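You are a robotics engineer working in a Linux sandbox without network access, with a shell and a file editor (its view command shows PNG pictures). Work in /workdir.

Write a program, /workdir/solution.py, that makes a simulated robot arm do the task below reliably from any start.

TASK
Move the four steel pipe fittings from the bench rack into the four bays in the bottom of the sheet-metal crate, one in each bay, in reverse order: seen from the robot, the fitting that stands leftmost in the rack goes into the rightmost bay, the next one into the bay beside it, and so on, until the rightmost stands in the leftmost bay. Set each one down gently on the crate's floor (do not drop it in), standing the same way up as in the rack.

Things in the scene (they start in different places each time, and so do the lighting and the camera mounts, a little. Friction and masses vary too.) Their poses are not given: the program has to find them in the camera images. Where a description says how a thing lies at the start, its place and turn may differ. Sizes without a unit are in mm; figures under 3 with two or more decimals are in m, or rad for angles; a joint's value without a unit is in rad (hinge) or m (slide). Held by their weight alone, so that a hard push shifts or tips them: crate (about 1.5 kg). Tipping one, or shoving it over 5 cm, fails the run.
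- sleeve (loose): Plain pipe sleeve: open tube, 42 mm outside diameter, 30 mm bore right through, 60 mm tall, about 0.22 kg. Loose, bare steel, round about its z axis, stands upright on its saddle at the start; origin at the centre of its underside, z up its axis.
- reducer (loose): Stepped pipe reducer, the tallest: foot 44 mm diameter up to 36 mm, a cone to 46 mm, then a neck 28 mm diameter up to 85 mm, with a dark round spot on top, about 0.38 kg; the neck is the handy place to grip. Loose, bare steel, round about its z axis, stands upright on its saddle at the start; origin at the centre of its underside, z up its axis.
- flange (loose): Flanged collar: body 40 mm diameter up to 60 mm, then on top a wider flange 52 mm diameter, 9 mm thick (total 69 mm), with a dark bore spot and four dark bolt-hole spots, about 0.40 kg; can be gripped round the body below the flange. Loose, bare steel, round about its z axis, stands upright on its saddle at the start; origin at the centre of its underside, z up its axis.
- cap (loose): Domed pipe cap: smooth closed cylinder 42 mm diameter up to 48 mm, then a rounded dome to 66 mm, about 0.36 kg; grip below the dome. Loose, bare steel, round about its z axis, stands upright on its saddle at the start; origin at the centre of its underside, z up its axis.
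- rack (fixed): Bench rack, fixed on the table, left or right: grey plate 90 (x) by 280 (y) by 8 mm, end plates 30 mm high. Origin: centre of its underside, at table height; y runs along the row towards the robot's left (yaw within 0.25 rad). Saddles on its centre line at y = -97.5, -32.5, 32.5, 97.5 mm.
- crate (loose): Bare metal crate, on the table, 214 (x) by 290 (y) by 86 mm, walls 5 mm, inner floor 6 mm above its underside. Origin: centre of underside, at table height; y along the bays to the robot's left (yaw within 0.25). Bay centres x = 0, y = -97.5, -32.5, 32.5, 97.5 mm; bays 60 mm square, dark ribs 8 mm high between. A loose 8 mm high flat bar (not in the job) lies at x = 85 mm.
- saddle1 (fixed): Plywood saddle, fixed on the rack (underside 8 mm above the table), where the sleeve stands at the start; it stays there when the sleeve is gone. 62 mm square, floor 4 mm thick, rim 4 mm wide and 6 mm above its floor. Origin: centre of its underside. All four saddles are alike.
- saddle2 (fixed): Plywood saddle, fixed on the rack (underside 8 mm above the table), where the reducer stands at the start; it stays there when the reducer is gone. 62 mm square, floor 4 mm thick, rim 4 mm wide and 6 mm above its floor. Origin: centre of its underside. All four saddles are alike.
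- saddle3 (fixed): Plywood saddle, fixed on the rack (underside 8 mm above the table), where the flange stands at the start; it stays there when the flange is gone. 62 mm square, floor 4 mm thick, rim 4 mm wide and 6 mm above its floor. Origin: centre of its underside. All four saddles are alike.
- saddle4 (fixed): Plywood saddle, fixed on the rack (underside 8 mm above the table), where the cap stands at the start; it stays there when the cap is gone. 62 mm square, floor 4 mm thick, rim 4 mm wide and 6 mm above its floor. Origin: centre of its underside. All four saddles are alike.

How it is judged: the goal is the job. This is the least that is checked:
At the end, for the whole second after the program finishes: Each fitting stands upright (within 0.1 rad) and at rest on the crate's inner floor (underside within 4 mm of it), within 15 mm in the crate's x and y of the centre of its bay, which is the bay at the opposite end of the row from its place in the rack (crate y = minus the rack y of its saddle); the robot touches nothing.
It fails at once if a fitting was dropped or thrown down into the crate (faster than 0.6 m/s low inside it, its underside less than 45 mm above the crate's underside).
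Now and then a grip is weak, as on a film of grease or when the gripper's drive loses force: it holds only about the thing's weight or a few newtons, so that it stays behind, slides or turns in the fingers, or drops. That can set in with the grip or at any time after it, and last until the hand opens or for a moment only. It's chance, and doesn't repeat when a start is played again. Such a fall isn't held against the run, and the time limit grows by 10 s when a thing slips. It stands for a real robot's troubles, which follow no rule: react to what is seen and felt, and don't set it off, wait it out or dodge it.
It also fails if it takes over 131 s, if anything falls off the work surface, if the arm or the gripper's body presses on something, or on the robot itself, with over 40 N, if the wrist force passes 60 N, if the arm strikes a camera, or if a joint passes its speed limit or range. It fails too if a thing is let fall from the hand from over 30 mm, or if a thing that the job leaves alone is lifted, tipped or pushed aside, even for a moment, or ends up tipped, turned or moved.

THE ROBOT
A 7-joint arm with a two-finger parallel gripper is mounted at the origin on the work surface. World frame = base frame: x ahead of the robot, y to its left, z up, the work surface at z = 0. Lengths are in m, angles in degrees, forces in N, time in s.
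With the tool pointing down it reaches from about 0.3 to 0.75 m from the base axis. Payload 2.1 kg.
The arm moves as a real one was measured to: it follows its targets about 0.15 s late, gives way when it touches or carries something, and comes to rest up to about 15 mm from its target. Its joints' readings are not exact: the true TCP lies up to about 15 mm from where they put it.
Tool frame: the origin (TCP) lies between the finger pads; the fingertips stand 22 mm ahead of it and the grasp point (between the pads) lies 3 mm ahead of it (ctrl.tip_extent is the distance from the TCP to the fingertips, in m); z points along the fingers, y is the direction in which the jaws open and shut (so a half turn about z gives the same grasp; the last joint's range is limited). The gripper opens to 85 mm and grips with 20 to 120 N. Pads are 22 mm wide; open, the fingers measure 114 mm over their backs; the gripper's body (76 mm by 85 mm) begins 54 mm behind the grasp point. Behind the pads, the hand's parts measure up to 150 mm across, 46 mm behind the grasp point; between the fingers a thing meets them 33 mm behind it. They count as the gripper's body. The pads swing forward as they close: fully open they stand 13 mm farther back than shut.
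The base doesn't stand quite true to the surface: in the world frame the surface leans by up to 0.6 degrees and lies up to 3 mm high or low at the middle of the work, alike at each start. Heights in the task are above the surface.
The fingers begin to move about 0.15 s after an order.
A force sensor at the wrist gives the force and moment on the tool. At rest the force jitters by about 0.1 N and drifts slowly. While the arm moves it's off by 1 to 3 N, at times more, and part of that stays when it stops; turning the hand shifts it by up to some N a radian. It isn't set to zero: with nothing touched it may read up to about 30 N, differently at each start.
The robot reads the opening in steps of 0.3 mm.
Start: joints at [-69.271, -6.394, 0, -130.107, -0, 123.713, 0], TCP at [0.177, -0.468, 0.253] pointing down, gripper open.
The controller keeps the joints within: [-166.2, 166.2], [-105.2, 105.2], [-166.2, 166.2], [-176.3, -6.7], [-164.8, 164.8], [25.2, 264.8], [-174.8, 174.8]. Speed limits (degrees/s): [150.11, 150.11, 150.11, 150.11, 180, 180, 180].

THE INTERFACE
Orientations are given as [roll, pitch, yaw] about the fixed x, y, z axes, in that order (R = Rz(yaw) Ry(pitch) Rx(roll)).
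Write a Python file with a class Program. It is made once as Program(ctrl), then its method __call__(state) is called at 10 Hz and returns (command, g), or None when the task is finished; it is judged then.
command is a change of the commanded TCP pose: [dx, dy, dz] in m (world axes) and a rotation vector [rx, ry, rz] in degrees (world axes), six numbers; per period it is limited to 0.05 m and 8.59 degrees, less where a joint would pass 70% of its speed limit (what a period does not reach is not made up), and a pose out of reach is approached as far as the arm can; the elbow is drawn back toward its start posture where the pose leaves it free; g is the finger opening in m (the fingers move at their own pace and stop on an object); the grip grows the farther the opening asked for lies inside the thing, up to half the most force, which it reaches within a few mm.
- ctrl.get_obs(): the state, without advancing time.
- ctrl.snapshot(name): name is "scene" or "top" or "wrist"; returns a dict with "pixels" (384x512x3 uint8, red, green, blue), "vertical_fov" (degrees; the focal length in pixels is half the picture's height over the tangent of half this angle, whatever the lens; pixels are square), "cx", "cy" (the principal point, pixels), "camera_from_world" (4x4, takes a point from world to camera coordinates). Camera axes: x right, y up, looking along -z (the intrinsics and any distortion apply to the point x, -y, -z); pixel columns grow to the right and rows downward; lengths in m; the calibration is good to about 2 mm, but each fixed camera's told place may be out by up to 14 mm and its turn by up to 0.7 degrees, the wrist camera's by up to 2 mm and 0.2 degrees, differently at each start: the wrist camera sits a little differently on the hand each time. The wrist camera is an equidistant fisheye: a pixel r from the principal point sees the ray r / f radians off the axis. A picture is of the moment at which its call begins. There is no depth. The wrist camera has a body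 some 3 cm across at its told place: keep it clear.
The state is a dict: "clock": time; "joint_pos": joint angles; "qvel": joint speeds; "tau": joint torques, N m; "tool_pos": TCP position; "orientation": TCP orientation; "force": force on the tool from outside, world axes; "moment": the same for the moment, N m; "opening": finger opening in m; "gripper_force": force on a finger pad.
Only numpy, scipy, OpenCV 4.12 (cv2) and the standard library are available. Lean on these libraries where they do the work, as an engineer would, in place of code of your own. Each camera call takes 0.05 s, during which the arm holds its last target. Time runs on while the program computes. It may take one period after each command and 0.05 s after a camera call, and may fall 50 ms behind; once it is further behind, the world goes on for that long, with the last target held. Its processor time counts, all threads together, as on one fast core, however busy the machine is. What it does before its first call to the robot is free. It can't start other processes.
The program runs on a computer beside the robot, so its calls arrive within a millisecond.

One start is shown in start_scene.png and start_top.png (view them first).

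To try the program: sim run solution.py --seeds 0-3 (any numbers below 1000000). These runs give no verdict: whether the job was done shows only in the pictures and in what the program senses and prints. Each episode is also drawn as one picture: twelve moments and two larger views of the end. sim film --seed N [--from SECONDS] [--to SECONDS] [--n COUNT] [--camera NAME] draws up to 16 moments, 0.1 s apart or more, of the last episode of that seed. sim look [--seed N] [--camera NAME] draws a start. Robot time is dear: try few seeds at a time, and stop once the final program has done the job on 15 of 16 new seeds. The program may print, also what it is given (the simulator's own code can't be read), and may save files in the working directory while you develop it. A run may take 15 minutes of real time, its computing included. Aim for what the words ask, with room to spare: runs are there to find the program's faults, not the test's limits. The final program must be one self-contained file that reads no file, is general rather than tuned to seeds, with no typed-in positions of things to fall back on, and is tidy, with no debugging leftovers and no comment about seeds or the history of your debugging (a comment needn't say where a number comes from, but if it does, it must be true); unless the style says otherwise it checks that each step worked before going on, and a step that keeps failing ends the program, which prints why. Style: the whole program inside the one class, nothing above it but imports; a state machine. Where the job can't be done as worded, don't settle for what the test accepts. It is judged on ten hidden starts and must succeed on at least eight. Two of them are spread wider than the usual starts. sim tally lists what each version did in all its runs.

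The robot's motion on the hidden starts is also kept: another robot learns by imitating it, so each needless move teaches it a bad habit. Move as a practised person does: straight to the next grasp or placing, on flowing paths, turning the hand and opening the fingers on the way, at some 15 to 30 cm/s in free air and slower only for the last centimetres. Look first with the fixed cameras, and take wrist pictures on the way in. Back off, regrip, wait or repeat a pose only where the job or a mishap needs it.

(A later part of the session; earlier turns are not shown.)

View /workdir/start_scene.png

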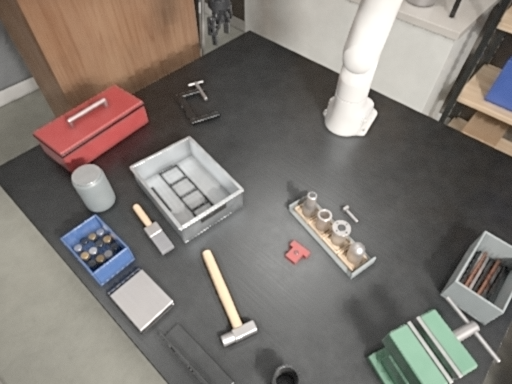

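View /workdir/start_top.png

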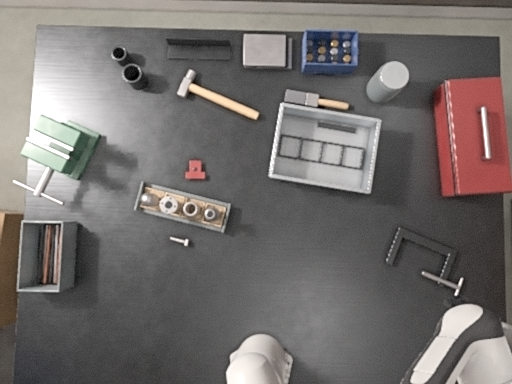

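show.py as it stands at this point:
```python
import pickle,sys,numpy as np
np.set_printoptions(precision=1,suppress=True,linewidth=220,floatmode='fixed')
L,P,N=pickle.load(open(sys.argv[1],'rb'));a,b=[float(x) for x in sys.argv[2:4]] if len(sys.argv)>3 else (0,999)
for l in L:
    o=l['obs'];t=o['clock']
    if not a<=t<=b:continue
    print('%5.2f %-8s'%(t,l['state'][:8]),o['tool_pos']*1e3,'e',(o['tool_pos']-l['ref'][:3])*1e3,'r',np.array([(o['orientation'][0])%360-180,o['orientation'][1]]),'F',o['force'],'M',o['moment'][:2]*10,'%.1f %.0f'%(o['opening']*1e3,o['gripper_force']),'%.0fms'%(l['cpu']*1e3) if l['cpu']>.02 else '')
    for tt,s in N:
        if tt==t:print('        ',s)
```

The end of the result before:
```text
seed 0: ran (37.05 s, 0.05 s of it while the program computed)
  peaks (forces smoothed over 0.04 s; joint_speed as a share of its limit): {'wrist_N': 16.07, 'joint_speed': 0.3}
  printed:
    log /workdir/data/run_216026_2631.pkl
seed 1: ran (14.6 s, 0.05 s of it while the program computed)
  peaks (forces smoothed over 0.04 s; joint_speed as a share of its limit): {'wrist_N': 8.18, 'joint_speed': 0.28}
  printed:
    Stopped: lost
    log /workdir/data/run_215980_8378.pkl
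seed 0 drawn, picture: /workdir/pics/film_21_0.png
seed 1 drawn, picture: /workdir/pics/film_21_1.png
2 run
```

```bash
cd /workdir; python3 show.py data/run_216026_2631.pkl 0 19
```

```bash
cd /workdir; python3 show.py data/run_215980_8378.pkl 3 19
```

View /workdir/pics/film_21_0.png

View /workdir/pics/film_21_1.png

```text
 0.00 approach [ 176.9 -467.5  250.9] e [-1.8 -2.2  0.5] r [-0.0  0.3] F [ 2.6  4.8 -8.1] M [ 1.5 -0.1] 85.4 0 450ms
         locate rack [ 461. -189.    0.] 0.82
         locate crate [569. 342.   0.] 0.76
 0.20 approach [ 176.9 -467.5  250.9] e [-7.2 -8.7  2.1] r [-0.0  0.3] F [ 2.4  4.7 -8.2] M [ 1.5 -0.1] 85.4 0 
 0.30 approach [ 177.0 -467.5  250.8] e [-16.1 -19.5   4.8] r [-0.0  0.3] F [ 2.1  4.5 -7.8] M [1.2 0.3] 85.1 0 
 0.40 approach [ 179.1 -465.6  249.7] e [-26.6 -32.9   7.3] r [-0.0  0.4] F [ 1.0  4.1 -7.2] M [0.8 0.8] 85.1 0 
 0.50 approach [ 186.3 -458.6  245.9] e [-35.6 -45.5   8.3] r [-0.1  0.9] F [ 1.3  3.7 -7.5] M [0.3 0.8] 85.1 0 
 0.60 approach [ 199.1 -445.4  241.0] e [-39.6 -52.6   8.4] r [-0.4  1.5] F [ 0.9  3.6 -8.1] M [0.4 0.5] 85.1 0 
 0.70 approach [ 216.6 -427.2  236.4] e [-38.9 -54.8   8.7] r [-0.5  1.6] F [ 1.3  3.9 -8.1] M [ 0.6 -0.1] 85.1 0 
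 0.80 approach [ 235.2 -405.7  232.5] e [-37.1 -53.6   9.8] r [-0.7  1.3] F [ 2.2  4.7 -9.0] M [ 1.1 -0.6] 85.1 0 
 0.90 approach [ 252.1 -383.5  229.2] e [-37.0 -51.7  11.4] r [-0.7  0.8] F [ 2.2  4.0 -8.4] M [ 1.4 -0.5] 85.1 0 
 1.00 approach [ 267.1 -361.9  225.9] e [-38.8 -50.4  13.0] r [-0.7  0.3] F [ 2.9  5.0 -8.8] M [ 1.6 -0.5] 85.1 0 
 1.10 approach [ 281.5 -341.1  222.0] e [-41.1 -49.9  14.0] r [-0.5 -0.1] F [ 2.7  4.7 -8.3] M [ 1.7 -0.2] 85.1 0 
 1.20 approach [ 296.5 -320.6  217.4] e [-42.9 -49.8  14.4] r [-0.4 -0.4] F [ 3.6  5.6 -8.5] M [ 1.6 -0.3] 85.1 0 
 1.30 approach [ 312.2 -300.3  212.4] e [-44.0 -49.8  14.4] r [-0.2 -0.6] F [ 1.4  4.4 -8.4] M [ 1.7 -0.2] 85.1 0 
 1.40 approach [ 328.1 -280.1  207.5] e [-44.9 -49.8  14.5] r [-0.1 -0.7] F [ 3.1  5.9 -8.9] M [ 1.7 -0.5] 85.1 0 
 1.50 approach [ 343.5 -259.7  203.8] e [-46.3 -49.7  15.7] r [-0.0 -0.8] F [ 3.4  5.5 -8.3] M [ 1.7 -0.4] 85.1 0 
 1.60 approach [ 358.7 -239.3  200.6] e [-47.9 -49.8  17.4] r [ 0.1 -1.0] F [ 3.1  5.5 -7.7] M [ 1.8 -0.5] 85.1 0 
 1.70 approach [ 373.9 -219.2  196.1] e [-49.4 -49.9  17.9] r [ 0.3 -1.2] F [ 3.3  4.5 -7.9] M [ 1.7 -0.5] 85.1 0 
 1.80 approach [ 388.5 -198.9  189.7] e [-51.7 -49.9  16.5] r [ 0.4 -1.2] F [ 2.2  5.0 -8.6] M [ 1.8 -0.3] 85.1 0 
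 1.90 approach [ 404.0 -178.4  183.6] e [-51.7 -47.5  17.1] r [ 0.7 -1.0] F [ 3.5  4.1 -8.3] M [ 1.7 -0.4] 85.1 0 79ms
         locate rack [ 458. -198.    0.] 0.55
         fit rack [ 455.1 -200.5    4.7] [ -1.   -0.3 -13. ] 0.43
         ident [[5, 12, 6, 30], [9, 69, 18, 30], [27, 15, 70, 30], [0, 0, 0, 0]] ['cap', 'reducer', 'flange', 'sleeve']
         align [ 3.  -1.3  0. ] 0.54 47
 2.05 descend  [ 428.2 -149.4  176.7] e [-38.1 -29.2  22.2] r [ 0.9 -0.0] F [ 5.4  5.8 -8.1] M [ 2.8 -1.3] 85.1 0 
 2.15 descend  [ 439.7 -138.0  172.6] e [-34.3 -24.5  33.1] r [0.8 0.3] F [ 2.7  4.7 -8.1] M [ 1.4 -0.5] 79.3 0 57ms
         fit rack [ 456.7 -200.5    6.5] [ -0.8  -0.5 -13. ] 0.51
         ident [[13, 17, 15, 30], [4, 68, 10, 30], [0, 0, 0, 0], [0, 0, 0, 0]] ['cap', 'reducer', 'flange', 'sleeve']
         align [-0.4  0.7  0. ] 0.50 46
 2.30 descend  [ 455.8 -122.9  160.9] e [-23.5 -14.8  36.7] r [0.4 0.3] F [ 4.1  6.2 -7.3] M [ 2.5 -1.3] 74.9 0 
 2.40 descend  [ 462.6 -117.8  149.8] e [-19.8 -11.5  40.0] r [0.1 0.3] F [ 3.6  4.2 -8.2] M [ 1.4 -0.9] 74.9 0 70ms
         fit rack [ 458.2 -200.6    6.5] [ -1.   -0.4 -13. ] 0.51
         ident [[8, 19, 18, 29], [0, 0, 0, 0], [0, 0, 0, 0], [0, 0, 0, 0]] ['cap', 'reducer', 'flange', 'sleeve']
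         align [ 1.  -0.7  0. ] 0.46 47
 2.55 descend  [ 471.8 -110.9  128.7] e [-11.9  -4.2  32.9] r [-0.2  0.3] F [ 3.7  4.8 -8.6] M [ 1.9 -1.2] 74.9 0 
 2.65 descend  [ 476.5 -108.6  116.3] e [-7.5 -2.2 34.5] r [-0.3  0.5] F [ 4.1  4.5 -7.9] M [ 1.7 -1.2] 74.9 0 69ms
         fit rack [ 459.1 -200.     6.7] [ -1.3  -0.3 -12.9] 0.51
         ident [[8, 13, 5, 30], [0, 0, 0, 0], [0, 0, 0, 0], [0, 0, 0, 0]] ['cap', 'reducer', 'flange', 'sleeve']
         align [-0.3 -0.   0. ] 0.41 50
 2.80 descend  [ 480.9 -108.8   98.0] e [-3.4 -2.7 29.4] r [-0.4  0.4] F [ 4.3  4.3 -9.3] M [ 1.4 -1.3] 74.9 0 
 2.90 descend  [ 482.5 -109.1   87.6] e [-1.8 -2.9 26.6] r [-0.4  0.4] F [ 4.2  3.6 -7.6] M [ 1.2 -1.3] 74.9 0 
 3.00 descend  [ 483.1 -108.7   76.3] e [-1.2 -2.6 17.9] r [-0.4  0.2] F [ 3.1  2.9 -7.7] M [ 1.2 -1.1] 74.9 0 
 3.10 descend  [ 483.4 -107.0   65.1] e [-0.8 -0.9  6.7] r [-0.3  0.2] F [ 4.0  5.1 -8.3] M [ 1.4 -1.1] 74.9 0 
 3.20 grip     [ 484.3 -105.8   57.6] e [ 0.0  0.3 -0.8] r [-0.3  0.3] F [ 3.2  4.1 -8.9] M [ 1.6 -1.0] 74.9 0 
 3.30 grip     [ 485.8 -106.0   55.5] e [ 1.6  0.1 -2.9] r [-0.2  0.2] F [ 3.6  4.2 -8.8] M [ 1.5 -1.1] 74.9 0 
 3.40 grip     [ 487.6 -106.9   56.3] e [ 3.4 -0.8 -2.1] r [-0.0  0.1] F [ 3.4  4.1 -8.0] M [ 1.5 -1.1] 69.2 0 
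 3.50 grip     [ 488.5 -107.4   56.5] e [ 4.3 -1.3 -1.8] r [ 0.1 -0.1] F [ 3.6  4.6 -8.1] M [ 1.5 -1.1] 54.9 0 
 3.60 lift     [ 486.4 -107.4   56.4] e [ 2.1 -1.3 -4.6] r [-0.3 -0.4] F [-1.8  7.1 -2.7] M [10.1 13.1] 40.3 60 
 3.70 lift     [ 485.9 -107.5   56.8] e [  1.6  -1.3 -12.4] r [-0.3 -0.6] F [  3.4   4.4 -12.4] M [ 1.9 -1.0] 40.3 62 
 3.80 lift     [ 485.9 -107.8   56.7] e [  1.7  -1.7 -26.0] r [-0.2 -0.7] F [  2.8   4.7 -10.9] M [3.3 1.4] 40.3 62 
 3.90 lift     [ 486.5 -107.5   57.8] e [  2.3  -1.4 -43.8] r [-0.1 -0.5] F [ -1.4   4.9 -14.1] M [ 4.3 14.7] 40.3 62 
 4.00 lift     [ 487.0 -106.9   62.0] e [  2.7  -0.8 -59.4] r [-0.0 -0.2] F [ -2.5   6.1 -15.2] M [ 5.1 14.8] 40.3 62 
 4.10 carry    [ 493.1 -108.1   76.5] e [  8.1  -4.9 -63.8] r [1.1 0.1] F [  4.2   3.7 -13.8] M [ 1.4 -1.5] 40.3 62 
 4.20 carry    [ 497.2 -110.2   99.7] e [ 10.0 -15.3 -54.2] r [ 1.9 -0.1] F [  5.1   2.8 -11.6] M [ 0.9 -1.4] 40.3 62 
 4.30 carry    [ 496.1 -109.5  124.6] e [  5.1 -28.7 -37.4] r [ 1.9 -0.4] F [  4.3   2.7 -10.9] M [ 0.2 -0.9] 40.3 62 
 4.40 carry    [ 492.3 -102.9  145.7] e [ -4.1 -41.9 -19.0] r [ 1.4 -0.7] F [  2.4   3.4 -10.8] M [0.0 0.1] 40.3 62 
 4.50 carry    [489.9 -89.6 159.7] e [-13.3 -53.9  -5.0] r [ 0.9 -0.8] F [  3.1   3.3 -11.2] M [0.3 0.2] 40.3 62 
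 4.60 carry    [490.4 -70.7 165.7] e [-19.8 -61.3   1.0] r [ 0.7 -0.6] F [  3.6   3.8 -10.9] M [0.3 0.0] 40.3 62 
 4.70 carry    [493.3 -47.2 165.7] e [-24.0 -64.1   1.0] r [ 0.5 -0.2] F [  2.6   2.2 -11.6] M [ 0.4 -0.1] 40.3 62 
 4.80 carry    [498.3 -20.6 164.9] e [-26.1 -63.7   0.1] r [ 0.5 -0.0] F [  2.4   3.3 -12.9] M [0.7 0.1] 40.3 62 
 4.90 carry    [505.7   7.6 164.8] e [-25.8 -61.8   0.1] r [0.6 0.4] F [  3.7   3.5 -11.7] M [ 1.1 -0.3] 40.3 62 
 5.00 carry    [514.0  35.4 165.6] e [-24.6 -60.4   0.8] r [0.6 0.9] F [  4.2   3.6 -12.0] M [ 0.8 -0.6] 40.3 62 
 5.10 carry    [522.1  61.9 166.2] e [-23.5 -60.1   1.5] r [0.4 1.3] F [  2.0   4.6 -13.2] M [ 0.8 -0.7] 40.3 62 
 5.20 carry    [529.9  87.2 166.2] e [-22.8 -61.1   1.5] r [0.2 1.3] F [  3.5   2.8 -13.0] M [ 0.5 -1.0] 40.3 62 
 5.30 carry    [537.4 112.7 165.7] e [-22.4 -61.9   0.9] r [0.1 1.1] F [  4.0   3.5 -12.6] M [ 0.5 -1.0] 40.3 62 
 5.40 carry    [544.6 138.4 165.1] e [-21.2 -59.8   0.4] r [0.0 0.9] F [  2.2   5.3 -13.5] M [ 0.7 -0.9] 40.3 62 77ms
         locate crate [563. 330.   0.] 0.38
         fit crate [560.3 328.   -1.1] [-1.3 -0.5  7.4] 0.65
 5.55 lower    [554.7 174.6 164.3] e [-14.2 -38.2   2.5] r [-0.1  0.7] F [  3.2   7.0 -10.6] M [ 3.7 -1.5] 40.3 62 
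 5.65 lower    [559.9 190.6 163.2] e [-11.4 -31.3   9.6] r [-0.3  0.6] F [  2.4   4.5 -11.5] M [ 0.8 -1.1] 40.3 62 49ms
         fit crate [562.1 328.1   0. ] [-1.3 -0.4  7.3] 0.62
 5.80 lower    [566.7 211.7 161.1] e [ -7.0 -17.0  21.6] r [-0.4  0.5] F [  3.7   5.9 -11.2] M [ 3.1 -1.4] 40.3 62 
 5.90 lower    [569.2 218.5 156.4] e [ -5.8 -12.7  34.4] r [-0.6  0.3] F [  3.2   4.1 -10.3] M [ 2.0 -1.6] 40.3 62 59ms
         fit crate [563.2 327.5   0.7] [-1.1 -0.8  7.3] 0.61
 6.05 lower    [569.3 222.7 141.6] e [-6.1 -8.2 37.0] r [-1.5 -0.3] F [  3.1   5.2 -11.7] M [ 2.1 -1.8] 40.3 62 
 6.15 lower    [568.7 223.7 129.5] e [-6.8 -7.2 42.6] r [-2.1 -0.6] F [  2.5   5.2 -10.7] M [ 1.7 -1.4] 40.3 62 35ms
         fit crate [563.1 327.5   0.7] [-1.  -1.   7.4] 0.59
 6.30 lower    [570.6 225.0 106.6] e [-4.8 -6.0 34.3] r [-2.1 -0.6] F [  2.0   3.8 -12.5] M [ 1.9 -1.8] 40.3 62 
 6.40 lower    [572.7 226.3  92.8] e [-2.8 -4.7 29.3] r [-1.8 -0.5] F [  2.6   4.7 -12.5] M [ 1.7 -1.6] 40.3 62 
 6.50 touch    [575.0 227.9  79.0] e [-0.5 -3.0 19.0] r [-1.3 -0.3] F [  1.9   4.3 -12.5] M [ 1.5 -1.8] 40.3 62 
 6.60 touch    [576.2 229.7  66.2] e [ 0.7 -1.3  9.7] r [-0.9 -0.1] F [  2.5   4.2 -13.1] M [ 1.5 -1.4] 40.3 62 
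 6.70 touch    [576.9 231.0  58.0] e [1.5 0.0 5.0] r [-0.6 -0.1] F [  3.7   4.8 -12.8] M [ 1.5 -1.2] 40.3 62 
 6.80 touch    [578.0 231.5  55.5] e [2.6 0.5 6.0] r [-0.3 -0.2] F [  2.5   4.7 -12.5] M [ 1.7 -0.9] 40.3 62 
 6.90 touch    [579.1 231.4  55.3] e [3.7 0.4 9.3] r [ 0.0 -0.4] F [  2.6   4.8 -11.4] M [ 1.7 -0.9] 40.3 62 
 7.00 touch    [579.5 230.7  54.6] e [ 4.1 -0.3 12.1] r [ 0.1 -0.6] F [  2.9   5.0 -11.6] M [ 1.7 -1.1] 40.3 62 
 7.10 touch    [578.9 229.8  52.1] e [ 3.5 -1.1 13.1] r [ 0.2 -0.8] F [  3.1   5.1 -11.2] M [ 1.7 -0.9] 40.3 62 
 7.20 release  [579.3 229.7  51.1] e [ 3.9 -1.2 12.1] r [ 0.4 -0.8] F [ 1.3  4.1 -2.0] M [1.1 5.2] 40.3 63 
 7.30 release  [579.6 230.0  51.0] e [ 4.1 -1.0 12.0] r [ 0.4 -0.7] F [1.2 3.2 2.5] M [-1.3  7.2] 40.3 63 
 7.40 release  [579.4 230.1  50.0] e [ 3.9 -0.9 11.0] r [ 0.5 -0.7] F [ 3.0  4.8 -6.9] M [ 1.7 -0.7] 46.4 0 
 7.50 withdraw [577.9 230.0  45.7] e [ 2.5 -1.0  4.1] r [ 0.4 -0.7] F [ 2.8  4.8 -8.2] M [ 1.8 -0.6] 61.0 0 
 7.60 withdraw [577.6 230.3  43.2] e [ 2.1 -0.7 -6.1] r [ 0.5 -0.6] F [ 3.0  4.8 -8.5] M [ 1.8 -0.7] 74.2 0 
 7.70 withdraw [577.5 230.8  42.9] e [  2.0  -0.1 -19.4] r [ 0.5 -0.5] F [ 3.1  4.9 -8.3] M [ 1.8 -0.7] 74.9 0 
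 7.80 withdraw [577.4 231.7  43.6] e [  1.9   0.8 -36.8] r [ 0.4 -0.3] F [ 3.0  5.0 -9.0] M [ 1.7 -0.3] 74.9 0 
 7.90 withdraw [579.7 233.0  49.4] e [  4.2   2.1 -50.0] r [0.9 0.1] F [ 2.7  5.4 -9.1] M [ 1.4 -0.3] 74.9 0 
 8.00 withdraw [584.7 234.9  63.5] e [  9.2   4.0 -54.0] r [1.9 0.5] F [ 2.4  4.5 -9.2] M [ 1.8 -0.9] 74.9 0 
 8.10 approach [586.4 234.8  83.6] e [ 11.7   6.6 -46.9] r [2.2 0.5] F [ 3.4  4.8 -8.1] M [ 1.6 -0.6] 74.9 0 27ms
 8.25 approach [583.0 232.8 115.3] e [ 10.5  13.0 -23.0] r [1.6 0.2] F [ 3.3  4.1 -6.9] M [ 1.5 -0.4] 74.9 0 
 8.35 approach [579.5 231.0 128.3] e [ 10.9  25.1 -12.8] r [ 1.1 -0.1] F [ 2.2  4.5 -6.9] M [ 2.1 -0.4] 74.9 0 
 8.45 approach [576.3 225.5 135.4] e [13.0 39.1 -6.0] r [ 0.4 -0.3] F [ 2.3  5.7 -7.3] M [ 2.7 -0.6] 74.9 0 
 8.55 approach [573.4 214.0 138.0] e [17.0 52.7 -3.8] r [-0.0 -0.5] F [ 3.4  5.5 -7.9] M [ 2.7 -0.8] 74.9 0 
 8.65 approach [568.7 196.1 137.0] e [19.4 60.7 -5.2] r [-0.6 -0.7] F [ 3.1  3.9 -9.3] M [ 2.8 -1.1] 74.9 0 
 8.75 approach [561.8 171.8 135.7] e [19.5 62.4 -6.9] r [-1.5 -0.9] F [ 4.6  6.0 -8.2] M [ 2.7 -1.4] 69.2 0 
 8.85 approach [553.6 143.6 136.8] e [18.5 60.2 -6.1] r [-2.2 -1.0] F [ 2.1  5.5 -9.8] M [ 2.0 -1.4] 61.0 0 
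 8.95 approach [545.6 115.6 140.1] e [17.5 58.2 -3.2] r [-2.3 -0.8] F [ 1.5  3.5 -9.0] M [ 1.7 -1.5] 61.0 0 
 9.05 approach [537.4  89.3 143.2] e [16.4 57.9 -0.5] r [-1.9 -0.5] F [ 2.3  3.7 -7.4] M [ 1.7 -1.4] 61.0 0 
 9.15 approach [528.7  64.1 144.8] e [14.9 58.7  0.7] r [-1.4 -0.2] F [ 3.8  4.8 -7.5] M [ 1.9 -1.2] 61.0 0 
 9.25 approach [520.5  39.1 145.1] e [13.7 59.6  0.6] r [-0.9 -0.0] F [ 3.3  4.6 -7.9] M [ 1.8 -1.0] 61.0 0 
 9.35 approach [513.1  13.8 144.8] e [13.4 60.3 -0.1] r [-0.6  0.1] F [ 3.6  4.7 -8.4] M [ 1.7 -0.9] 61.0 0 
 9.45 approach [506.4 -11.7 144.6] e [13.9 60.8 -0.6] r [-0.3  0.2] F [ 3.5  4.8 -7.2] M [ 1.6 -0.9] 61.0 0 
 9.55 approach [500.2 -37.1 144.9] e [14.8 61.3 -0.7] r [-0.1  0.2] F [ 3.8  4.7 -8.9] M [ 1.8 -0.9] 61.0 0 
 9.65 approach [493.9 -62.5 145.5] e [14.1 61.5 -0.3] r [-0.0  0.2] F [ 4.6  3.7 -7.9] M [ 1.5 -1.0] 61.0 0 56ms
         fit rack [ 461.7 -201.1    6.4] [ -0.7  -0.3 -12.5] 0.40
         ident [[0, 0, 0, 0], [0, 0, 0, 0], [0, 0, 0, 0], [0, 0, 0, 0]] ['cap', 'reducer', 'flange', 'sleeve']
 9.80 approach [484.5 -97.8 146.5] e [ 8.9 46.3  0.5] r [0.0 0.3] F [ 3.1  3.3 -7.8] M [ 0.3 -0.6] 61.0 0 
 9.90 approach [ 480.3 -113.6  147.1] e [ 9.8 44.1  0.5] r [0.1 0.3] F [ 2.7  5.7 -8.6] M [ 2.0 -1.0] 61.0 0 69ms
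         fit rack [ 458.9 -200.4    7.2] [ -1.1   0.1 -13. ] 0.50
         ident [[0, 0, 0, 0], [0, 0, 0, 0], [0, 0, 0, 0], [0, 0, 0, 0]] ['cap', 'reducer', 'flange', 'sleeve']
10.05 approach [ 473.8 -139.5  147.3] e [ 6.7 26.3  0.2] r [0.1 0.3] F [ 3.2  4.2 -8.4] M [ 0.4 -0.6] 61.0 0 
10.15 descend  [ 470.4 -150.4  147.3] e [ 4.0 17.5  3.0] r [0.1 0.3] F [ 3.6  4.9 -8.8] M [ 1.1 -0.9] 61.0 0 68ms
         fit rack [ 457.6 -200.4    6.3] [ -0.7   0.3 -13. ] 0.51
         ident [[0, 0, 0, 0], [4, 68, 15, 29], [0, 0, 0, 0], [0, 0, 0, 0]] ['cap', 'reducer', 'flange', 'sleeve']
         align [1.7 1.3 0. ] 0.54 122
10.30 descend  [ 467.0 -160.7  147.3] e [ 0.4  6.5 10.9] r [0.1 0.3] F [ 3.4  3.4 -7.8] M [ 0.8 -0.7] 61.0 0 
10.40 descend  [ 466.2 -162.7  147.3] e [-0.2  4.7 23.4] r [0.1 0.3] F [ 3.5  4.3 -7.8] M [ 1.3 -0.9] 61.0 0 62ms
         fit rack [ 457.1 -200.4    5.8] [ -0.7   0.5 -13. ] 0.52
         align [-0.  -0.3  0. ] 0.53 119
10.55 descend  [ 464.9 -162.5  143.1] e [-1.3  5.2 32.6] r [0.1 0.3] F [ 3.9  4.3 -7.3] M [ 1.6 -0.8] 61.0 0 
10.65 descend  [ 464.0 -162.6  136.0] e [-2.2  4.8 37.8] r [0.1 0.2] F [ 4.1  3.9 -6.6] M [ 1.5 -0.8] 61.0 0 49ms
         fit rack [ 457.2 -200.     5.5] [ -0.6   0.6 -13. ] 0.53
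         align [-0. -0.  0.] 0.53 120
10.80 descend  [ 462.8 -164.2  117.2] e [-3.5  3.0 26.6] r [0.0 0.1] F [ 2.4  3.2 -8.3] M [ 1.4 -0.6] 61.0 0 
10.90 descend  [ 463.3 -165.3  105.6] e [-2.9  1.9 17.4] r [0.0 0.1] F [ 4.2  3.7 -8.4] M [ 1.4 -1.0] 61.0 0 
11.00 descend  [ 464.0 -165.8   95.3] e [-2.2  1.4  7.2] r [0.0 0.0] F [ 3.8  4.1 -8.9] M [ 1.5 -0.8] 61.0 0 
11.10 grip     [ 464.5 -166.0   88.3] e [-1.7  1.2  0.2] r [ 0.1 -0.0] F [ 3.5  3.7 -9.1] M [ 1.6 -1.0] 61.0 0 
11.20 grip     [ 465.3 -166.3   86.4] e [-1.0  0.9 -1.8] r [ 0.1 -0.0] F [ 3.2  4.6 -9.0] M [ 1.5 -0.8] 61.0 0 
11.30 grip     [ 467.1 -167.1   87.7] e [ 0.8  0.1 -0.5] r [ 0.4 -0.0] F [ 3.3  3.9 -8.1] M [ 1.5 -1.0] 55.3 0 
11.40 grip     [ 468.5 -167.8   88.7] e [ 2.3 -0.6  0.5] r [0.5 0.0] F [ 3.6  4.1 -8.1] M [ 1.5 -1.0] 40.3 0 
11.50 lift     [ 469.1 -168.0   89.1] e [ 2.8 -0.8 -1.8] r [0.6 0.1] F [ 1.1  4.9 -9.7] M [3.6 8.1] 26.4 59 
11.60 lift     [ 469.2 -168.0   89.2] e [ 2.9 -0.8 -9.9] r [0.6 0.1] F [ 2.6  4.3 -6.6] M [1.3 2.8] 26.4 60 
11.70 lift     [ 469.3 -168.0   89.2] e [  3.0  -0.8 -23.5] r [0.6 0.1] F [ 2.3  4.3 -7.8] M [1.4 3.7] 26.4 60 
11.80 lift     [ 469.5 -168.0   89.6] e [  3.2  -0.8 -42.3] r [0.7 0.2] F [  2.2   4.6 -12.9] M [2.0 4.3] 26.4 59 
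11.90 lift     [ 469.8 -167.6   93.1] e [  3.6  -0.3 -58.7] r [0.6 0.3] F [  1.8   4.3 -14.7] M [2.3 6.0] 26.4 59 
12.00 carry    [ 472.8 -167.3  106.3] e [  6.0  -3.0 -64.6] r [0.8 0.5] F [  3.7   3.5 -15.0] M [ 1.2 -0.5] 26.4 59 
12.10 carry    [ 476.8 -167.8  129.3] e [  8.1 -12.0 -55.3] r [1.1 0.6] F [  4.2   4.1 -13.4] M [ 0.7 -1.5] 26.4 59 
12.20 carry    [ 476.8 -166.7  154.6] e [  5.0 -25.2 -38.2] r [1.1 0.7] F [  4.3   2.4 -10.2] M [-0.2 -1.1] 26.4 59 
12.30 carry    [ 473.7 -160.9  175.6] e [ -2.5 -39.3 -19.9] r [0.9 0.9] F [  2.6   3.3 -11.4] M [-0.6  0.4] 26.4 59 
12.40 carry    [ 471.5 -149.0  189.5] e [-10.3 -53.2  -6.0] r [0.4 0.9] F [  1.8   3.5 -11.6] M [-0.7  0.6] 26.4 59 
12.50 carry    [ 473.1 -131.0  195.8] e [-14.5 -61.8   0.3] r [0.1 0.7] F [  2.4   4.0 -11.1] M [-1.0  0.0] 26.4 59 
12.60 carry    [ 477.6 -106.4  195.5] e [-15.9 -63.9  -0.0] r [-0.2  0.6] F [  3.8   4.5 -11.3] M [-0.4 -1.0] 26.4 59 
12.70 carry    [481.7 -77.3 193.8] e [-17.6 -61.4  -1.7] r [-0.4  0.4] F [  2.9   2.8 -12.4] M [ 1.1 -0.8] 26.4 59 
12.80 carry    [485.2 -48.6 193.0] e [-19.9 -59.4  -2.5] r [-0.5  0.3] F [  2.9   5.1 -12.2] M [ 1.8 -1.7] 26.4 59 
12.90 carry    [487.7 -22.3 193.2] e [-23.2 -59.7  -2.3] r [-0.5  0.1] F [  2.7   4.6 -13.2] M [ 1.5 -0.6] 26.4 59 
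13.00 carry    [492.1   2.4 194.9] e [-24.6 -61.7  -0.6] r [-0.2  0.1] F [  3.1   3.1 -11.9] M [ 1.2 -0.5] 26.4 59 
13.10 carry    [498.7  27.2 196.9] e [-23.9 -63.6   1.4] r [0.2 0.0] F [  3.4   5.1 -12.4] M [ 1.1 -0.5] 26.4 60 
13.20 carry    [506.3  52.7 197.9] e [-22.0 -64.7   2.4] r [0.5 0.1] F [  2.8   4.3 -11.2] M [ 1.0 -0.6] 26.4 60 
13.30 carry    [514.2  78.7 197.4] e [-19.9 -65.3   1.9] r [0.8 0.2] F [  4.3   4.3 -12.7] M [ 1.1 -0.6] 26.4 60 
13.40 carry    [521.6 104.9 196.0] e [-18.3 -65.8   0.5] r [0.8 0.2] F [  3.8   4.4 -12.5] M [ 1.2 -0.7] 26.4 59 
13.50 carry    [528.2 131.0 194.8] e [-17.6 -66.4  -0.7] r [0.6 0.3] F [  2.6   4.9 -12.7] M [ 1.1 -0.8] 26.4 59 
13.60 carry    [534.4 157.0 194.5] e [-17.2 -67.0  -1.0] r [0.4 0.3] F [  2.9   4.8 -13.6] M [ 0.9 -0.8] 26.4 59 
13.70 carry    [540.3 183.1 195.1] e [-16.5 -66.5  -0.5] r [0.2 0.3] F [  3.0   4.1 -12.5] M [ 1.0 -1.0] 26.4 59 54ms
         fit crate [562.4 327.4   0.3] [-1.4 -0.7  7.3] 0.62
13.85 lower    [548.3 219.7 195.6] e [-12.5 -49.9   3.0] r [0.0 0.3] F [  2.4   6.4 -11.4] M [ 3.9 -1.2] 26.4 59 
13.95 lower    [552.6 236.4 194.7] e [-12.3 -46.4  10.1] r [-0.2  0.2] F [  1.7   3.7 -11.6] M [ 0.6 -0.9] 26.4 59 39ms
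         fit crate [564.6 325.3   2. ] [-1.1 -0.7  7.2] 0.57
14.10 lower    [559.2 262.5 192.7] e [ -8.7 -27.8  21.8] r [-0.3  0.1] F [  2.8   6.6 -10.3] M [ 3.3 -1.5] 26.4 59 
14.20 lower    [562.1 274.3 188.0] e [ -7.0 -18.9  34.1] r [-0.4  0.1] F [  2.9   5.6 -11.1] M [ 2.3 -1.3] 26.4 59 49ms
         fit crate [565.6 325.5   2.7] [-1.  -0.6  7.2] 0.61
14.35 lower    [564.3 284.5 172.7] e [-5.3 -8.8 35.9] r [-1.2 -0.2] F [  3.3   5.9 -11.9] M [ 3.1 -1.8] 26.4 59 
14.45 lower    [564.2 285.7 160.1] e [-5.3 -8.6 40.8] r [-2.0 -0.5] F [  2.8   5.4 -11.9] M [ 1.9 -1.4] 26.4 60 54ms
         fit crate [565.5 327.5   2.7] [-1.  -0.8  7.2] 0.61
14.60 lower    [565.9 285.9 137.8] e [-3.6 -9.4 32.9] r [-2.3 -0.7] F [  2.9   4.9 -12.8] M [ 1.5 -2.0] 26.4 59 
14.70 lower    [567.9 288.0 125.0] e [-1.5 -7.4 28.9] r [-2.0 -0.6] F [  3.0   4.5 -12.4] M [ 1.4 -1.9] 26.4 59 
14.80 touch    [570.2 291.6 112.1] e [ 0.7 -3.7 19.4] r [-1.5 -0.4] F [  3.0   4.6 -11.3] M [ 1.7 -2.1] 26.4 59 
14.90 touch    [571.3 295.2  99.4] e [ 1.8 -0.2 10.3] r [-1.1 -0.3] F [  2.3   4.6 -13.4] M [ 2.3 -1.7] 26.4 59 
15.00 touch    [572.0 296.8  91.1] e [2.5 1.5 5.5] r [-0.8 -0.2] F [  2.5   4.7 -13.5] M [ 2.1 -1.3] 26.4 59 
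15.10 touch    [572.8 296.7  88.3] e [3.3 1.4 6.2] r [-0.4 -0.3] F [  2.5   5.0 -11.8] M [ 1.4 -0.8] 26.4 59 
15.20 touch    [573.6 296.1  87.3] e [4.1 0.7 8.7] r [-0.1 -0.3] F [  3.0   4.5 -11.7] M [ 1.7 -1.4] 26.4 59 
15.30 touch    [573.4 295.2  85.5] e [ 3.9 -0.1 10.3] r [ 0.0 -0.4] F [  3.0   4.6 -12.0] M [ 1.6 -1.2] 26.4 59 
15.40 touch    [572.8 294.8  83.9] e [ 3.3 -0.5 12.3] r [ 0.2 -0.5] F [ 2.8  4.3 -8.8] M [ 1.0 -0.7] 26.4 59 
15.50 release  [573.2 295.2  83.7] e [ 3.7 -0.2 12.0] r [ 0.4 -0.5] F [ 1.6  3.5 -1.7] M [-0.0  3.0] 26.4 60 
15.60 release  [573.5 295.4  83.5] e [ 4.1  0.1 11.9] r [ 0.6 -0.5] F [1.3 3.3 1.2] M [0.5 4.4] 26.4 61 
15.70 release  [573.1 295.2  82.6] e [ 3.6 -0.2 11.0] r [ 0.7 -0.6] F [ 3.4  5.1 -7.3] M [ 2.0 -1.1] 32.5 0 
15.80 withdraw [570.9 293.6  78.8] e [ 1.4 -1.8  4.3] r [ 0.6 -0.8] F [ 2.8  4.9 -8.5] M [ 1.7 -0.3] 47.1 0 
15.90 withdraw [570.2 292.9  77.0] e [ 0.8 -2.4 -6.0] r [ 0.6 -0.8] F [ 2.8  4.7 -8.4] M [ 1.7 -0.5] 60.7 0 
16.00 withdraw [570.1 293.5  77.0] e [  0.6  -1.8 -20.3] r [ 0.6 -0.7] F [ 2.9  4.8 -8.0] M [ 1.8 -0.8] 61.0 0 
16.10 withdraw [570.0 294.6  77.8] e [  0.5  -0.7 -39.2] r [ 0.6 -0.4] F [ 3.0  4.6 -9.1] M [ 1.6 -0.3] 61.0 0 
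16.20 approach [572.8 296.7  84.3] e [  4.0   4.2 -46.9] r [1.1 0.0] F [  2.5   4.0 -10.4] M [ 1.4 -0.2] 61.0 0 30ms
16.35 approach [578.6 299.6 108.5] e [ 11.8  15.9 -31.4] r [2.3 0.6] F [ 3.6  4.2 -7.8] M [ 1.7 -0.8] 61.0 0 
16.45 approach [577.6 298.0 123.9] e [ 14.1  28.9 -18.9] r [2.1 0.5] F [ 2.0  4.6 -7.6] M [ 2.0 -0.4] 61.0 0 
16.55 approach [575.2 292.1 136.0] e [16.3 43.4 -7.0] r [1.5 0.1] F [ 2.6  6.0 -7.5] M [ 2.4 -0.5] 61.0 0 
16.65 approach [572.1 280.0 142.2] e [19.2 57.6 -0.8] r [ 0.8 -0.3] F [ 3.4  5.8 -6.8] M [ 2.7 -0.7] 61.0 0 
16.75 approach [567.4 261.3 141.6] e [20.6 66.1 -1.6] r [ 0.0 -0.7] F [ 2.9  6.2 -7.4] M [ 3.0 -1.1] 61.0 0 
16.85 approach [560.0 235.1 138.2] e [19.4 67.1 -5.2] r [-1.2 -1.1] F [ 3.7  5.1 -8.1] M [ 2.8 -1.2] 66.8 0 
16.95 approach [552.1 205.0 137.1] e [17.6 64.3 -6.4] r [-2.2 -1.2] F [ 3.4  4.1 -9.1] M [ 2.0 -1.3] 80.3 0 
17.05 approach [545.3 175.8 139.4] e [17.0 62.2 -4.3] r [-2.3 -1.0] F [ 4.1  3.7 -7.8] M [ 1.9 -1.7] 85.1 0 
17.15 approach [538.1 148.2 142.6] e [16.0 61.8 -1.2] r [-1.9 -0.6] F [ 3.0  5.8 -6.8] M [ 1.8 -1.5] 85.1 0 
17.25 approach [529.9 121.3 144.9] e [14.0 62.2  0.9] r [-1.4 -0.3] F [ 3.1  4.5 -7.3] M [ 1.9 -1.2] 85.1 0 
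17.35 approach [521.8  94.6 145.6] e [12.1 62.7  1.5] r [-1.0 -0.1] F [ 2.9  4.7 -8.9] M [ 1.9 -1.0] 85.1 0 
17.45 approach [514.7  67.8 145.3] e [11.1 63.1  1.0] r [-0.6  0.1] F [ 2.6  4.7 -9.3] M [ 1.7 -0.8] 85.1 0 
17.55 approach [508.6  40.9 144.8] e [11.2 63.5  0.4] r [-0.3  0.2] F [ 3.2  5.9 -9.7] M [ 1.7 -0.7] 85.1 0 
17.65 approach [503.1  14.2 144.5] e [11.9 63.9 -0.0] r [-0.2  0.3] F [ 3.5  6.0 -8.9] M [ 1.5 -0.8] 85.1 0 
17.75 approach [497.9 -12.5 144.7] e [12.8 64.5  0.0] r [-0.1  0.3] F [ 3.2  4.6 -8.5] M [ 1.6 -1.0] 85.1 0 
17.85 approach [492.3 -39.1 145.1] e [13.4 65.1  0.2] r [-0.0  0.3] F [ 4.2  5.5 -8.6] M [ 1.7 -0.9] 85.1 0 
17.95 approach [486.5 -65.7 145.5] e [13.8 65.7  0.5] r [-0.0  0.3] F [ 3.1  6.7 -7.0] M [ 1.7 -0.9] 85.1 0 
18.05 approach [480.4 -92.4 145.8] e [13.8 66.2  0.7] r [0.0 0.3] F [ 2.7  4.6 -7.8] M [ 1.8 -0.9] 85.1 0 
18.15 approach [ 474.1 -119.1  146.0] e [12.8 65.8  0.2] r [0.0 0.3] F [ 2.4  4.4 -8.7] M [ 1.5 -1.2] 85.1 0 45ms
         fit rack [ 458.7 -200.1    6.6] [ -0.8   0.4 -13. ] 0.52
         ident [[0, 0, 0, 0], [0, 0, 0, 0], [0, 0, 0, 0], [0, 0, 0, 0]] ['cap', 'reducer', 'flange', 'sleeve']
18.30 approach [ 463.8 -155.5  146.2] e [ 6.3 49.8 -0.2] r [0.1 0.3] F [ 3.9  2.8 -7.9] M [ 0.1 -0.5] 85.1 0 
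18.40 descend  [ 458.9 -171.2  146.5] e [ 6.6 46.8  3.3] r [0.3 0.4] F [ 3.6  5.5 -8.1] M [ 2.0 -0.9] 85.1 0 57ms
         fit rack [ 456.8 -200.3    5.6] [ -0.8   0.7 -12.9] 0.55
         ident [[0, 0, 0, 0], [0, 0, 0, 0], [0, 0, 0, 0], [0, 0, 0, 0]] ['cap', 'reducer', 'flange', 'sleeve']
         align [-2.  4.  0.] 0.48 45
18.55 descend  [ 452.8 -196.6  149.5] e [ 4.5 28.3 15.2] r [0.7 0.4] F [ 2.4  3.3 -7.1] M [ 0.4 -0.5] 85.1 0 
18.65 descend  [ 450.1 -206.9  149.7] e [ 2.1 22.6 29.6] r [0.8 0.4] F [ 3.3  4.4 -7.9] M [ 1.1 -0.7] 85.1 0 59ms
         fit rack [ 455.2 -200.6    5.1] [ -1.   1. -13.] 0.55
         align [ 2. -3.  0.] 0.52 126
18.80 descend  [ 445.3 -216.0  140.9] e [-2.8 15.1 36.0] r [0.3 0.5] F [ 3.1  4.8 -7.3] M [ 1.0 -0.4] 85.1 0 
18.90 descend  [ 444.7 -219.4  131.2] e [-4.1 11.6 40.5] r [0.1 0.4] F [ 3.7  4.6 -7.4] M [ 1.6 -0.8] 85.1 0 63ms
         fit rack [ 455.  -199.9    4.9] [ -0.7   1.5 -12.9] 0.58
         align [ 1.3 -0.3  0. ] 0.52 127
```

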